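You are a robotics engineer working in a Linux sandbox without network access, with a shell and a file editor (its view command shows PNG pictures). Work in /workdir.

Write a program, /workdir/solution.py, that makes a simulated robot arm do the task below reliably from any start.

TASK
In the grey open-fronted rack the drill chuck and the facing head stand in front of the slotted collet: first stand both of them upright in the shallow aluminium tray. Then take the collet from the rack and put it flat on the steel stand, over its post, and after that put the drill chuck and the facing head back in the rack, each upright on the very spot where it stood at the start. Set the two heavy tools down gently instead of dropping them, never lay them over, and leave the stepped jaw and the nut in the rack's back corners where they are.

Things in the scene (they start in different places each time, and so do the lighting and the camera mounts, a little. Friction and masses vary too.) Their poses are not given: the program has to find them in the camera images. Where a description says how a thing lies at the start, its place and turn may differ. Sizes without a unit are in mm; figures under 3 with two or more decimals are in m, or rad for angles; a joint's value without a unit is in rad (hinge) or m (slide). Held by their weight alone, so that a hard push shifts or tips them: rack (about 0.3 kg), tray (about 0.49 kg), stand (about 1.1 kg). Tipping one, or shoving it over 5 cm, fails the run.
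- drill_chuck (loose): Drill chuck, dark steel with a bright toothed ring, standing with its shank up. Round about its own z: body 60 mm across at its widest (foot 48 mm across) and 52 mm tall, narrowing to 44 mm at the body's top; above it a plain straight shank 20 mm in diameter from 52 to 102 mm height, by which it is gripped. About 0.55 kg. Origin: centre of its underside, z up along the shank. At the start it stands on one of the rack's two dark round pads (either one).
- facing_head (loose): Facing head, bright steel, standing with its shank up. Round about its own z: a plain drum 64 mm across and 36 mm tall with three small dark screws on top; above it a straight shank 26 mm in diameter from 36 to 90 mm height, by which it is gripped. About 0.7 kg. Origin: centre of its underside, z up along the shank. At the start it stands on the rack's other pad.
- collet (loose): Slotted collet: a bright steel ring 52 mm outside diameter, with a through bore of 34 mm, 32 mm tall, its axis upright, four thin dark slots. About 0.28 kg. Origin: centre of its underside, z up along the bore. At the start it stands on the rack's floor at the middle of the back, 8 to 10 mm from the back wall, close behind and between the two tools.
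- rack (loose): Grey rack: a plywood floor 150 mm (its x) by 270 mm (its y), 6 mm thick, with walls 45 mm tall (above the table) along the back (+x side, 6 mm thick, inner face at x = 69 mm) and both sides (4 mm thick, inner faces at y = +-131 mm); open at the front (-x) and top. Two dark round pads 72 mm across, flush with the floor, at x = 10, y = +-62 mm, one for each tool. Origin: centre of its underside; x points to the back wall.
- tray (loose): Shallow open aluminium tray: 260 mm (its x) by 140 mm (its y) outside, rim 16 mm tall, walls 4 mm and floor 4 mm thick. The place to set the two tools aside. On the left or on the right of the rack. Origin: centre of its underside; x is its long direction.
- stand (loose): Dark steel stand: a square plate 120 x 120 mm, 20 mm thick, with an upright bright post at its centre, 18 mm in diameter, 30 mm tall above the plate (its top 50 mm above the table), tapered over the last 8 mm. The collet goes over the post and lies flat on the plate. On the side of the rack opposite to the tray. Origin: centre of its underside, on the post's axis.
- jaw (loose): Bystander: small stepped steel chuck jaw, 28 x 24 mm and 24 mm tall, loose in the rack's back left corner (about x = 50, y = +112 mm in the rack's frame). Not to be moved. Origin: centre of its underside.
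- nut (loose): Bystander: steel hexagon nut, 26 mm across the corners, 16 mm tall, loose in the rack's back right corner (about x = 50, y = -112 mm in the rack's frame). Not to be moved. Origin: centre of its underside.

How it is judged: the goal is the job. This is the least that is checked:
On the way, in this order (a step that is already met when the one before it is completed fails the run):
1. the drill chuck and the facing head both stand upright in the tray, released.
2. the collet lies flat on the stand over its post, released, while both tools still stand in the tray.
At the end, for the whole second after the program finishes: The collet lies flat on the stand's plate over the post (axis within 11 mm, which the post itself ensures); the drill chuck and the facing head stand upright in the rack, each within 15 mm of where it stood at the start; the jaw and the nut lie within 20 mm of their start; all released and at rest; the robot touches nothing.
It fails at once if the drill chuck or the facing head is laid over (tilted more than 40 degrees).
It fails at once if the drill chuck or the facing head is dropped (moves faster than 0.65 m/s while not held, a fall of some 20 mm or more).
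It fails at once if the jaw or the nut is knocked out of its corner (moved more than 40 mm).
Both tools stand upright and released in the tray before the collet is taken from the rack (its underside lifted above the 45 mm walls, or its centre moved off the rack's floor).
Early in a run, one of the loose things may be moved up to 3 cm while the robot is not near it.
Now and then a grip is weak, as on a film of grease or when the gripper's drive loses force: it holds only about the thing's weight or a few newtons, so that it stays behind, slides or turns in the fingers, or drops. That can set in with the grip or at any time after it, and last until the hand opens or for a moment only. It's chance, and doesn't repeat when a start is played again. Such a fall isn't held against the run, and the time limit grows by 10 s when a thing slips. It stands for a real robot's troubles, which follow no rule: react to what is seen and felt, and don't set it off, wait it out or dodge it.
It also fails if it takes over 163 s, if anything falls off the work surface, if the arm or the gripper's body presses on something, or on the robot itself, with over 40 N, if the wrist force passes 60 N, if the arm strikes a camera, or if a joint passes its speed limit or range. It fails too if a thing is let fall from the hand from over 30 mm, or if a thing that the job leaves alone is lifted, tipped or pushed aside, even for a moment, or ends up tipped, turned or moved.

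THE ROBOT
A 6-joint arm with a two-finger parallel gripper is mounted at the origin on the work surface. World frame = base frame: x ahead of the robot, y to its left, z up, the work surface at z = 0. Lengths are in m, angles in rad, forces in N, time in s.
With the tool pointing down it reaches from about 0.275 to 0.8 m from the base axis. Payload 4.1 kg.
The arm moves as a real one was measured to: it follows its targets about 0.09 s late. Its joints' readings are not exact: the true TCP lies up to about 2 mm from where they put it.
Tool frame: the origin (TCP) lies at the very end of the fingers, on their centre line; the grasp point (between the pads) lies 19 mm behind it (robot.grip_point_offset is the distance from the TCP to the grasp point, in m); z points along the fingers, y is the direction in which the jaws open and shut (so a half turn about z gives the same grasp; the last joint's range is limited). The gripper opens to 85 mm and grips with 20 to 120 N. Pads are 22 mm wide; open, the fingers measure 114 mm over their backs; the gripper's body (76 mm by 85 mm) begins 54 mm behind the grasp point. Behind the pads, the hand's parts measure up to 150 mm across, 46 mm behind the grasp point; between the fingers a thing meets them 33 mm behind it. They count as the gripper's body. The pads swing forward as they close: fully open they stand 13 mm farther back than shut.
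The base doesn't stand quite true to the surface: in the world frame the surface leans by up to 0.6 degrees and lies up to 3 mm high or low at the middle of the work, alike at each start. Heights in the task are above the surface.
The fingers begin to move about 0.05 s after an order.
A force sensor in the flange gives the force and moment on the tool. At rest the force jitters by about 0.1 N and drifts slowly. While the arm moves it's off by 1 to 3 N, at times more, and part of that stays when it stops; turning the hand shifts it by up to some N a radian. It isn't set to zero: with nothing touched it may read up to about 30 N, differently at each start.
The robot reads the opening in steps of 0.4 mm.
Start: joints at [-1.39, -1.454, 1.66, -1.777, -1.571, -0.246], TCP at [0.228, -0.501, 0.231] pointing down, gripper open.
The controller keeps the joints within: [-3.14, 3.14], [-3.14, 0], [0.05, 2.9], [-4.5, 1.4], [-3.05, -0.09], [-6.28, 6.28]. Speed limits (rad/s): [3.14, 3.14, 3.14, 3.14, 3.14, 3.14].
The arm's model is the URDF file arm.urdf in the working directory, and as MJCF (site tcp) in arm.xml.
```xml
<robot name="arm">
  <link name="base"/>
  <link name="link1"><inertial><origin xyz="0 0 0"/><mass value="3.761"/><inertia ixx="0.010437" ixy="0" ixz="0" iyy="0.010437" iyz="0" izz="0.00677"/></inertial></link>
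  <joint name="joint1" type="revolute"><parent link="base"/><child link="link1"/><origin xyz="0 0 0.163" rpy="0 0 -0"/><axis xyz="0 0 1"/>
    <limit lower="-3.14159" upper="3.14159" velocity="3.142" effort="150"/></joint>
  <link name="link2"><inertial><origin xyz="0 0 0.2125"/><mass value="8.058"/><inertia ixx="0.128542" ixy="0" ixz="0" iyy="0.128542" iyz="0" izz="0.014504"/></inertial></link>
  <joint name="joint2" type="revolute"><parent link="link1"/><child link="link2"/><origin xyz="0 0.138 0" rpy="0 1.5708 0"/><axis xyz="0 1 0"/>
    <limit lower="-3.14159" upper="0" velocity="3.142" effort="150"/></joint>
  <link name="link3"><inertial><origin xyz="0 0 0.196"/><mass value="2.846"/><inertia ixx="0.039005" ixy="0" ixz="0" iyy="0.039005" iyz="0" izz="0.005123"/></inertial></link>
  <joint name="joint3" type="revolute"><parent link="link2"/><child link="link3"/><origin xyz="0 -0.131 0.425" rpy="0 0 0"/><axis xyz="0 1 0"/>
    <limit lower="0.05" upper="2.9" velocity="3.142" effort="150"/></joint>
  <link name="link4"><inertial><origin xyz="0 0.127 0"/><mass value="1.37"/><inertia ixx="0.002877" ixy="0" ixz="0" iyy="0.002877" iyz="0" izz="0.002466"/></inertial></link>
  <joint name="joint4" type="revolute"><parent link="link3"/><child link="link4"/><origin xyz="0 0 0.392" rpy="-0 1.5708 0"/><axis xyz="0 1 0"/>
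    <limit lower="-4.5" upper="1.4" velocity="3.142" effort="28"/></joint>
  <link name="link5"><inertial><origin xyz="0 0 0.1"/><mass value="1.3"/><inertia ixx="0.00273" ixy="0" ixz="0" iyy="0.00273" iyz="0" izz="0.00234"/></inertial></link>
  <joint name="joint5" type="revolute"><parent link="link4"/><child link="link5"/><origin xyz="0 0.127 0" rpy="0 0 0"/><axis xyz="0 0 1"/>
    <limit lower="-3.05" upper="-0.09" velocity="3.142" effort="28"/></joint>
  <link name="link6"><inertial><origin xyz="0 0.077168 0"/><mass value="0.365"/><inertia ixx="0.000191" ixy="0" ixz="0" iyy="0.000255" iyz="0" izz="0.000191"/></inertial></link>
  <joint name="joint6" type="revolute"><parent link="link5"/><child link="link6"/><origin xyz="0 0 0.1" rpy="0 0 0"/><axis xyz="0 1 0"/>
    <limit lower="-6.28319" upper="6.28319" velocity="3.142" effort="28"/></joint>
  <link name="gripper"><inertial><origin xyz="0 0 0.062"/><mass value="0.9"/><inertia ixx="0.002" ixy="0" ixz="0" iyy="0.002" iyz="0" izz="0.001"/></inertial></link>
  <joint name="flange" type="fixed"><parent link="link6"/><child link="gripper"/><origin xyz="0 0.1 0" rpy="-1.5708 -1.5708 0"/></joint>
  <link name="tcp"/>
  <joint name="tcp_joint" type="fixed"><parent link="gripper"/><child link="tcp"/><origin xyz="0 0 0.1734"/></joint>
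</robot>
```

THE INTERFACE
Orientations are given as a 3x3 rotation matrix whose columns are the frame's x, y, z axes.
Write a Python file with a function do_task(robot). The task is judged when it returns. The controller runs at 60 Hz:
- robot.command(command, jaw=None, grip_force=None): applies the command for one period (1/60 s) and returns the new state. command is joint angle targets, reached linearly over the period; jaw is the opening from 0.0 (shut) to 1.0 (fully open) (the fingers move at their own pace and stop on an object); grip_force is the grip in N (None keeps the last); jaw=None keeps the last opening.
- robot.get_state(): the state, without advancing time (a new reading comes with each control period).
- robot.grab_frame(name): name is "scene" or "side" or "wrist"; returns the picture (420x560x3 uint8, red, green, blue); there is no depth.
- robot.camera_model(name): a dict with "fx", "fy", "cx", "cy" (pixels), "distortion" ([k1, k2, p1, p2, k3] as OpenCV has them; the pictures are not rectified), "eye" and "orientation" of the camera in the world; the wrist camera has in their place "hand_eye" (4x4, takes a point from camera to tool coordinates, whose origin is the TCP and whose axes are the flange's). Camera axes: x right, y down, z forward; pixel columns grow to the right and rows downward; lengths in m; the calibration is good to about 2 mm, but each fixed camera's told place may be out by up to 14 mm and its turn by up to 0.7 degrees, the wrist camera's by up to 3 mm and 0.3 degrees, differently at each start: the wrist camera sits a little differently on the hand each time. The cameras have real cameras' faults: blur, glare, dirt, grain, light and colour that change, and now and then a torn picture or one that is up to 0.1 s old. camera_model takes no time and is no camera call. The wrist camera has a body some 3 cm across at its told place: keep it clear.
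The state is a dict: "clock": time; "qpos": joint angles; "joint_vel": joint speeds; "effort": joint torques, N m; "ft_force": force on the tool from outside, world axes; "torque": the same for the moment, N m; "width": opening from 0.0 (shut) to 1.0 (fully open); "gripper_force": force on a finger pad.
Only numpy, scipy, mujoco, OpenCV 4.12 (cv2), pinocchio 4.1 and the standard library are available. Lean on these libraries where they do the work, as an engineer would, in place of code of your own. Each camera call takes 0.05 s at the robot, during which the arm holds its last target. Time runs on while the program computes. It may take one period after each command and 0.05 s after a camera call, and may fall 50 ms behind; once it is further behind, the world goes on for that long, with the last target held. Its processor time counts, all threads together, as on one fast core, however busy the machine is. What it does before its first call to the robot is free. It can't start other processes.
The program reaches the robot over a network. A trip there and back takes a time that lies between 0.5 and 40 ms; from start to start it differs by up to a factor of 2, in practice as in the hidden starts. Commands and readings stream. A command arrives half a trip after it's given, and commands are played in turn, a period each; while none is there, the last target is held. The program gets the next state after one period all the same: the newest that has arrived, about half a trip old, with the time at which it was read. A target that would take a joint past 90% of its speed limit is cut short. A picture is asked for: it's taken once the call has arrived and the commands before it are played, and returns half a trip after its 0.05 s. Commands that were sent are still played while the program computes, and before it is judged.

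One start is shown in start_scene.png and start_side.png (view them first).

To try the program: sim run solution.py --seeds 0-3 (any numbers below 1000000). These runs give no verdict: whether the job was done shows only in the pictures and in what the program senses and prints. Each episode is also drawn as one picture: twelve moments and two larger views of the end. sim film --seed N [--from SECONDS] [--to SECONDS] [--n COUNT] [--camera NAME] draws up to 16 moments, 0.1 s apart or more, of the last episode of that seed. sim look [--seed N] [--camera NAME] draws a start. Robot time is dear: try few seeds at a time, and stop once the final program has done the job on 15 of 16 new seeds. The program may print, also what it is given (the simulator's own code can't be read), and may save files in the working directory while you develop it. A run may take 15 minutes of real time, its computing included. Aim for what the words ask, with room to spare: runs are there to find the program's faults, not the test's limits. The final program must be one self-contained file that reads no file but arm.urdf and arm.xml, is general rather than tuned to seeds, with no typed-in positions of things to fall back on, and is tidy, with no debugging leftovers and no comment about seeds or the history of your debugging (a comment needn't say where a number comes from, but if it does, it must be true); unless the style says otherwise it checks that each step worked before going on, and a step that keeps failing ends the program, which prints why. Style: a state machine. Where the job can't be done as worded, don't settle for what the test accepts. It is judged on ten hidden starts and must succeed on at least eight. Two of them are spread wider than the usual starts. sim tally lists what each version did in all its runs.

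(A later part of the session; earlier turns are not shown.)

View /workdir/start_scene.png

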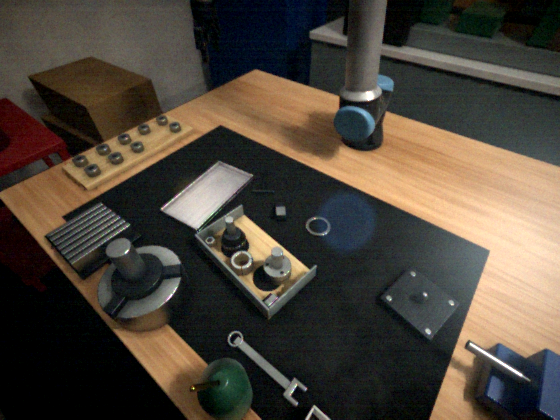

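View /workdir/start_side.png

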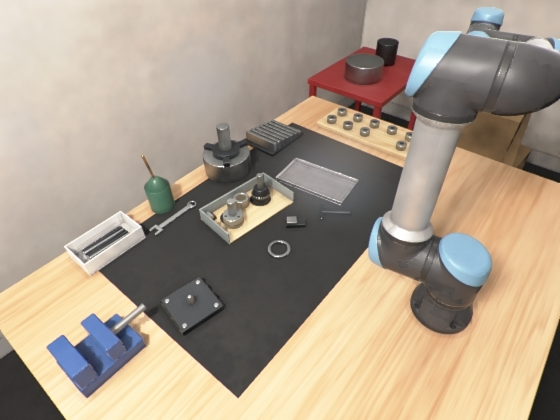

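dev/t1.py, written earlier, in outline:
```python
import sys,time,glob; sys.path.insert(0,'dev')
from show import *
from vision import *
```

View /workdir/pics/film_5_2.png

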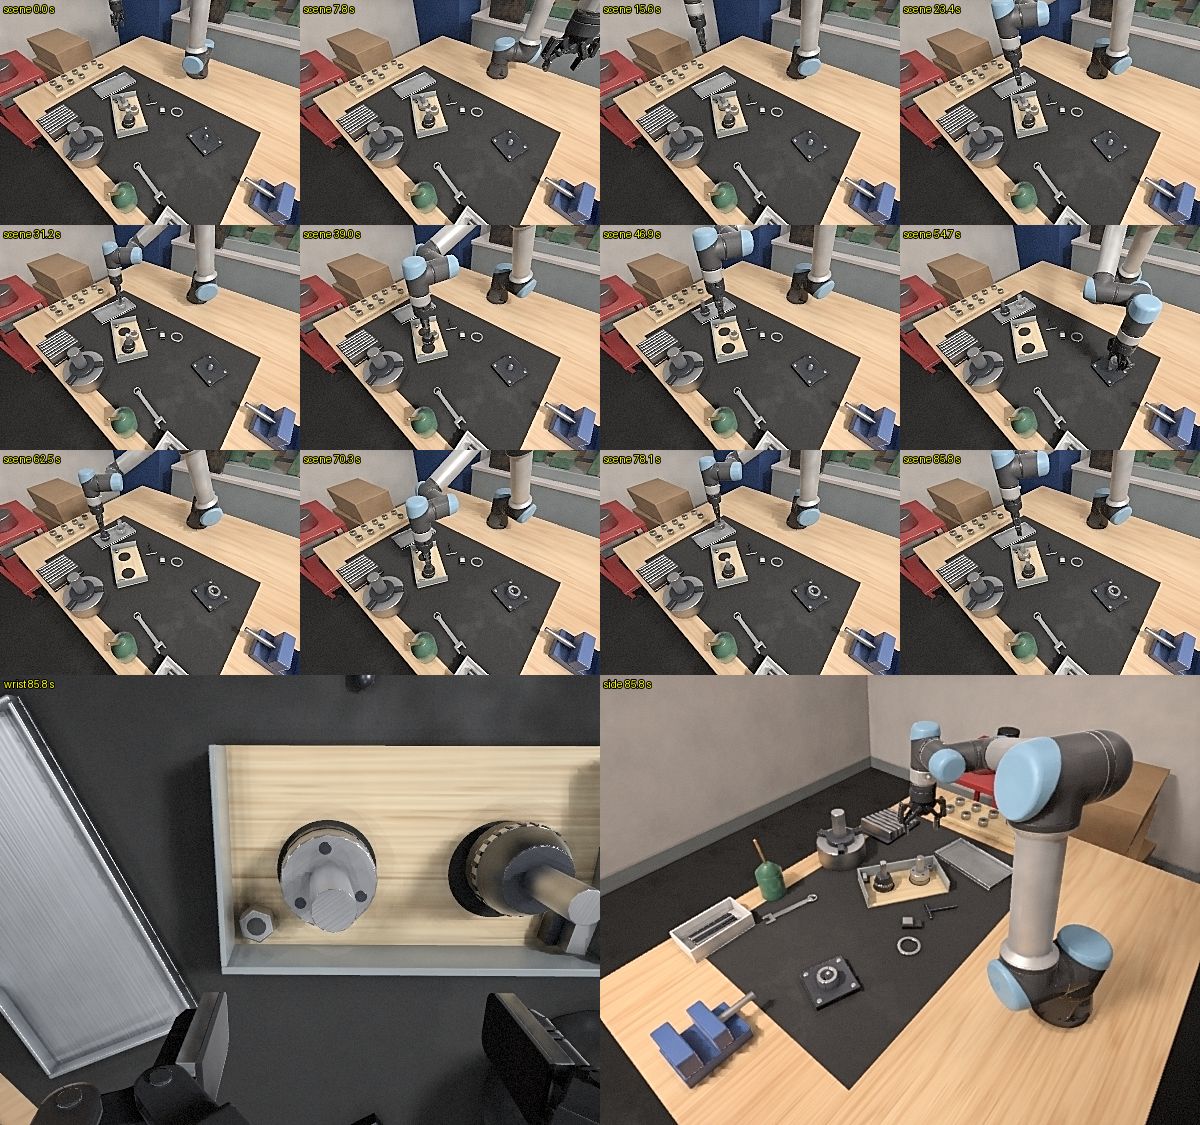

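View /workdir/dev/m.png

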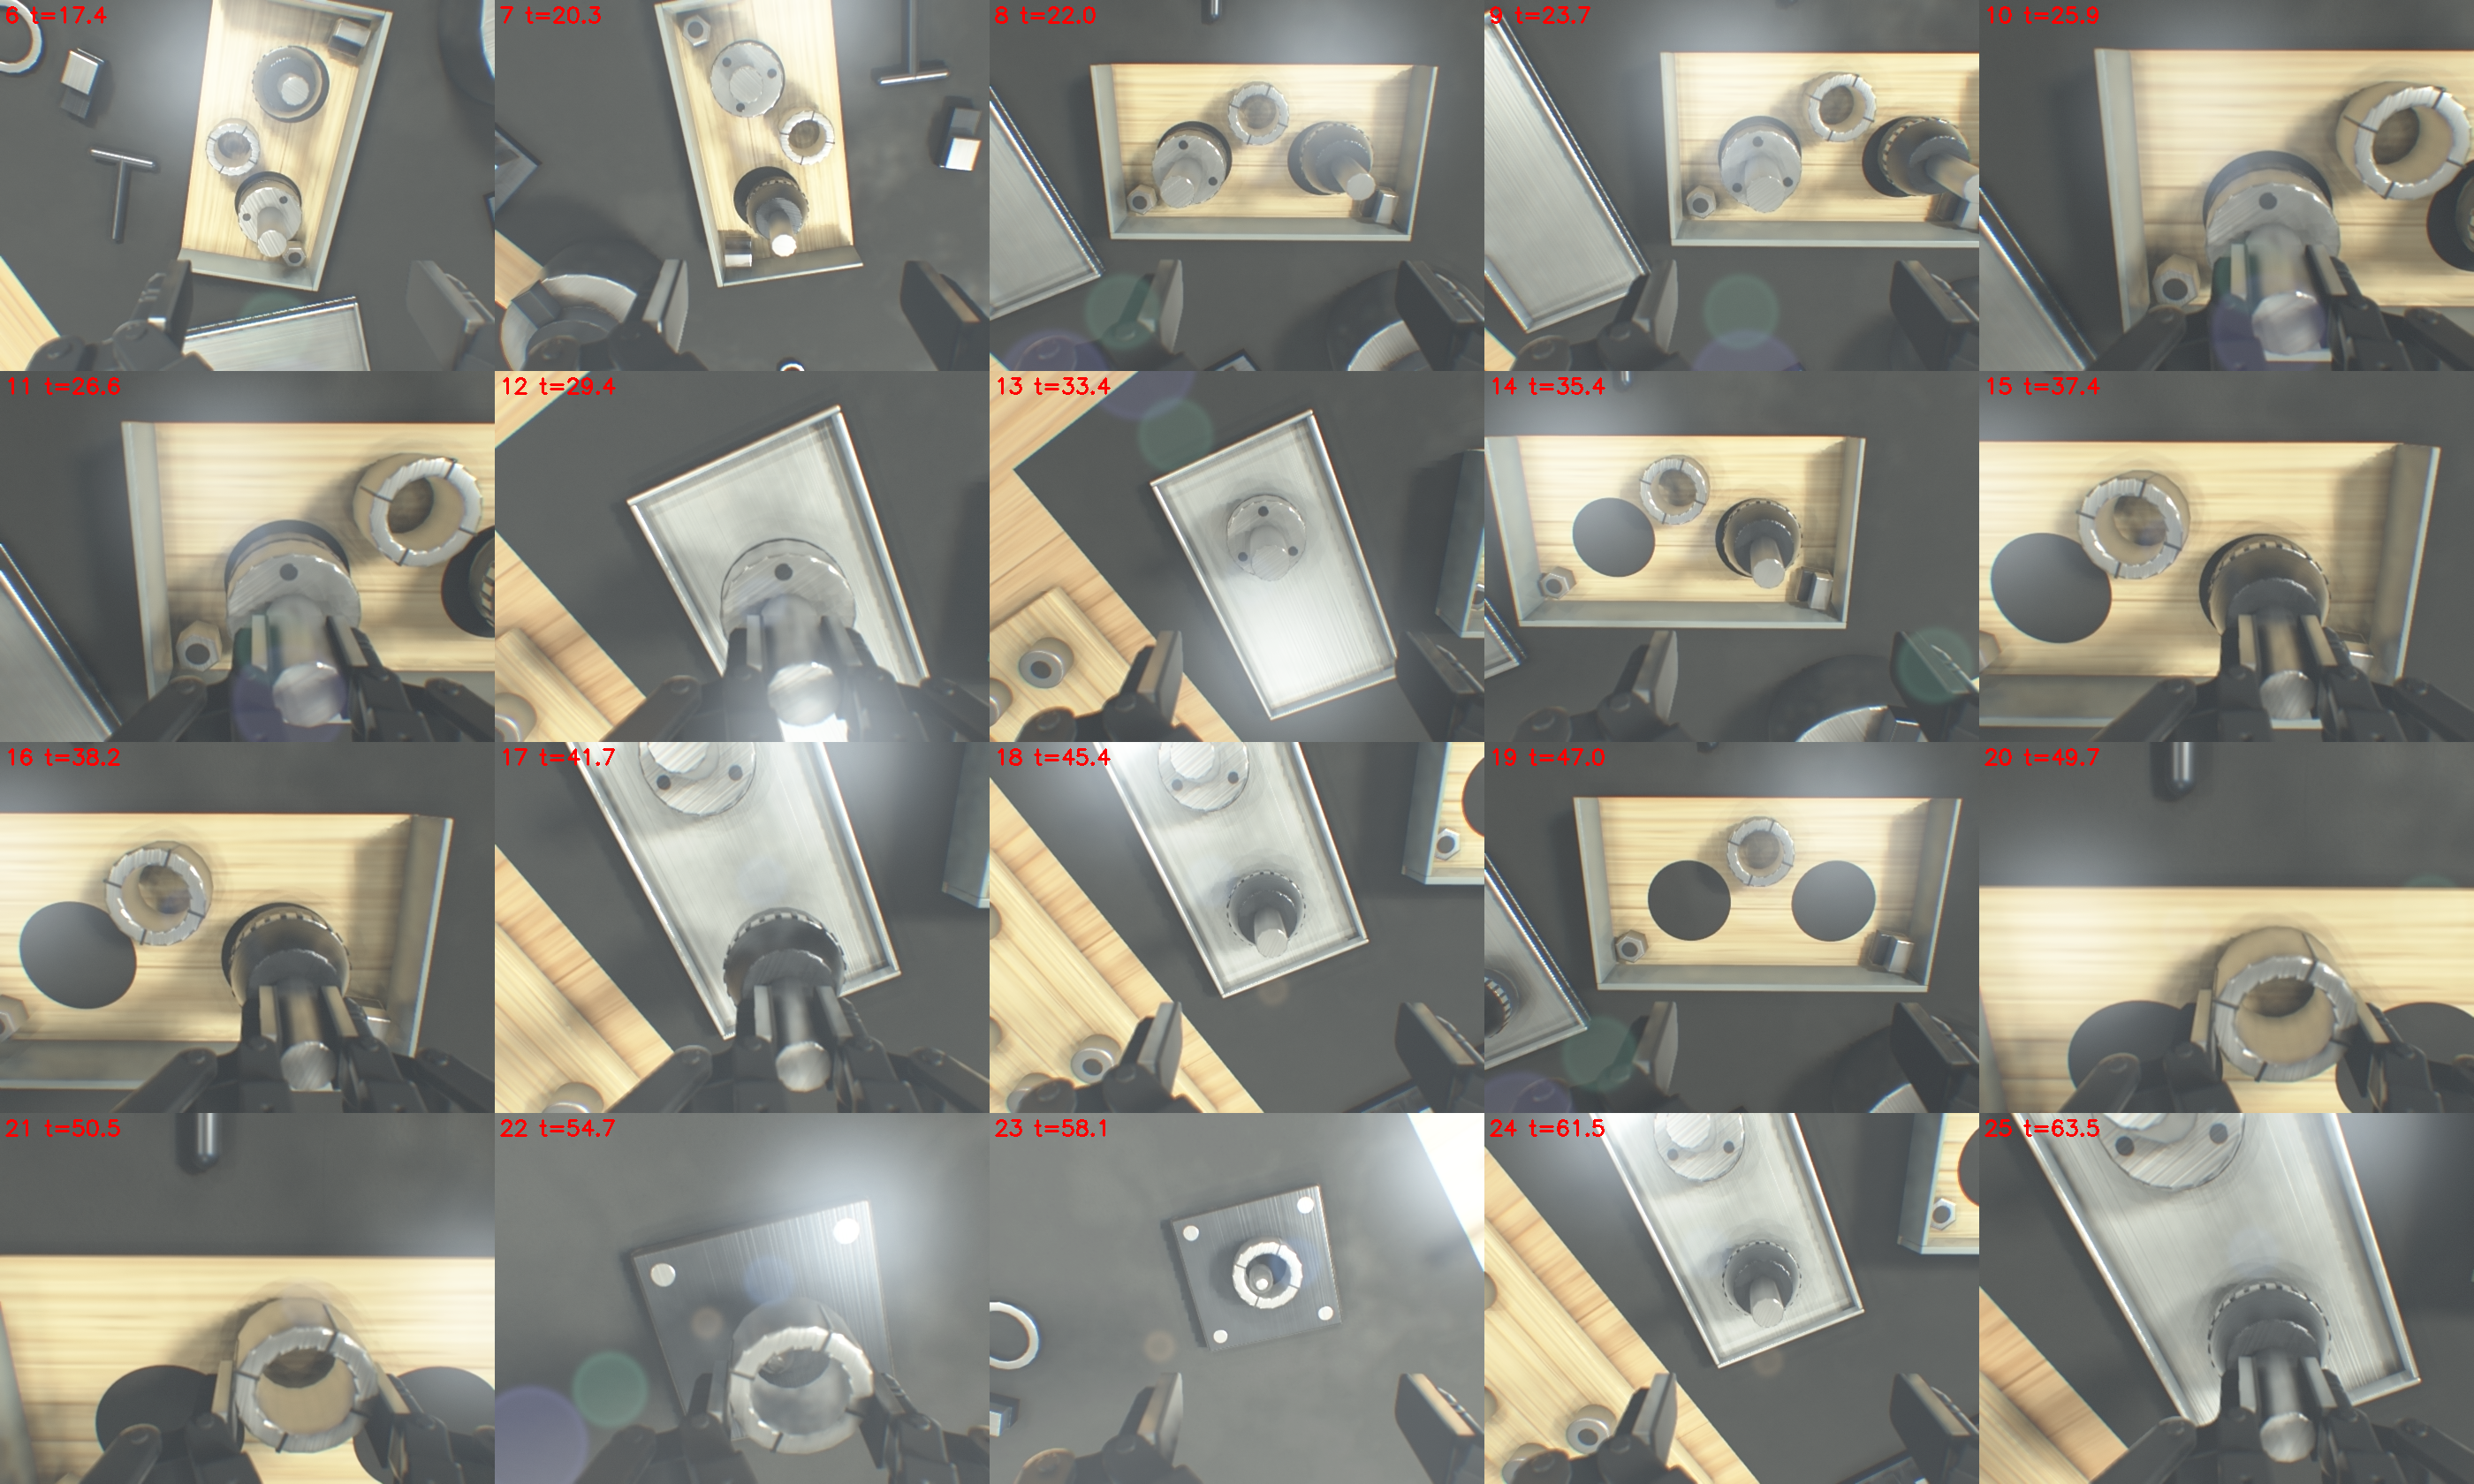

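```bash
cd /workdir; cat > dev/t2.py <<'E'
import sys; sys.path.insert(0,'dev')
from t1 import *
for n,p0 in (('54529',(.4822,.332,0,0,0,-.347)),('72667',(.5273,.386,0,0,0,.02))):
    d=pickle.load(open(f'logs/{n}.pkl','rb')); cam=Camera(d['cams']['wrist']); cam.correction=d['views'][-1][4]
    V=[View(cam,d['views'][i][1],d['views'][i][2]) for i in (2,3,4,23)]
    for h in (60,59):
      for a in (45,46,47):
       for r in (5.5,6.5):
        S=Fixture('s',20,[0],top=[rectangle(h,h,20)]+[circle(r,21,14,x,y) for x in (-a,a) for y in (-a,a)])
        p,s=best_fit(S,[np.array(p0)],V); p1,s1=best_fit(S,[np.array(p0)],V[2:3]); print(h,a,r,p[:3],round(s,3),p1[:3],round(s1,3))
d=pickle.load(open(f'logs/72667.pkl','rb')); S=np.array(d['st'])
im=np.full((900,2000,3),255,'uint8')
for k,c in ((7,(255,0,0)),(8,(0,160,0)),(9,(0,0,255))):
    cv2.polylines(im,[np.c_[(S[:,0]-24)*45,600-(S[:,k]-S[1200,k])*20].astype('int32')],False,c)
cv2.polylines(im,[np.c_[(S[:,0]-24)*45,250-S[:,14]*2].astype('int32')],False,(0,0,0))
cv2.polylines(im,[np.c_[(S[:,0]-24)*45,250-S[:,13]*200].astype('int32')],False,(200,0,200))
for t,s in d['marks']: cv2.putText(im,s,(int((t-24)*45),880),0,.4,(0,0,0)); cv2.line(im,(int((t-24)*45),800),(int((t-24)*45),870),(0,0,0))
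mont([im],1)
E
OMP_NUM_THREADS=1 python3 dev/t2.py
```

View /workdir/dev/m.png

```text
60 45 5.5 [ 0.4805  0.3284 -0.0012] 0.487 [ 0.4811  0.3292 -0.0065] 0.491
60 45 6.5 [ 0.4805  0.3284 -0.001 ] 0.487 [ 0.481   0.3292 -0.0067] 0.489
60 46 5.5 [ 0.4804  0.3284 -0.0011] 0.562 [ 0.4809  0.329  -0.0055] 0.594
60 46 6.5 [ 0.4804  0.3285 -0.001 ] 0.563 [ 0.4809  0.329  -0.0053] 0.594
60 47 5.5 [ 0.4805  0.3285 -0.0017] 0.588 [ 0.4809  0.3292 -0.0064] 0.676
60 47 6.5 [ 0.4805  0.3286 -0.0022] 0.599 [ 0.4809  0.3292 -0.0062] 0.69
59 45 5.5 [0.4796 0.3282 0.0016] 0.558 [ 0.4801  0.3282 -0.0003] 0.565
59 45 6.5 [0.4797 0.3282 0.0017] 0.555 [ 0.4801  0.3282 -0.0002] 0.561
59 46 5.5 [0.4797 0.3283 0.0013] 0.623 [ 0.48    0.3282 -0.0002] 0.669
59 46 6.5 [0.4797 0.3284 0.0011] 0.623 [ 0.48    0.3282 -0.0003] 0.67
59 47 5.5 [0.4798 0.3285 0.0004] 0.625 [ 0.4802  0.3284 -0.0017] 0.696
59 47 6.5 [ 0.4798  0.3287 -0.    ] 0.632 [ 0.4802  0.3286 -0.0022] 0.703
60 45 5.5 [0.5264 0.3849 0.0009] 0.502 [ 0.5268  0.3857 -0.0059] 0.566
60 45 6.5 [0.5265 0.3849 0.0007] 0.5 [ 0.5268  0.3857 -0.006 ] 0.569
60 46 5.5 [0.5261 0.3845 0.0014] 0.596 [ 0.5267  0.3856 -0.0049] 0.681
60 46 6.5 [0.5262 0.3846 0.0013] 0.588 [ 0.5267  0.3856 -0.0051] 0.675
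60 47 5.5 [0.5263 0.3848 0.0004] 0.616 [ 0.5268  0.3857 -0.0058] 0.775
60 47 6.5 [0.5262 0.3847 0.0004] 0.614 [ 0.5268  0.3858 -0.0058] 0.776
59 45 5.5 [0.5255 0.3841 0.0035] 0.62 [0.5259 0.3846 0.0006] 0.648
59 45 6.5 [0.5256 0.3841 0.0034] 0.612 [0.5259 0.3847 0.0004] 0.642
59 46 5.5 [0.5255 0.3842 0.0032] 0.699 [0.5259 0.3847 0.0005] 0.765
59 46 6.5 [0.5256 0.3842 0.0031] 0.688 [0.5259 0.3847 0.0003] 0.751
59 47 5.5 [0.5257 0.3843 0.0023] 0.687 [ 0.526   0.385  -0.0011] 0.791
59 47 6.5 [0.5257 0.3843 0.0022] 0.682 [ 0.5261  0.385  -0.0012] 0.783
```

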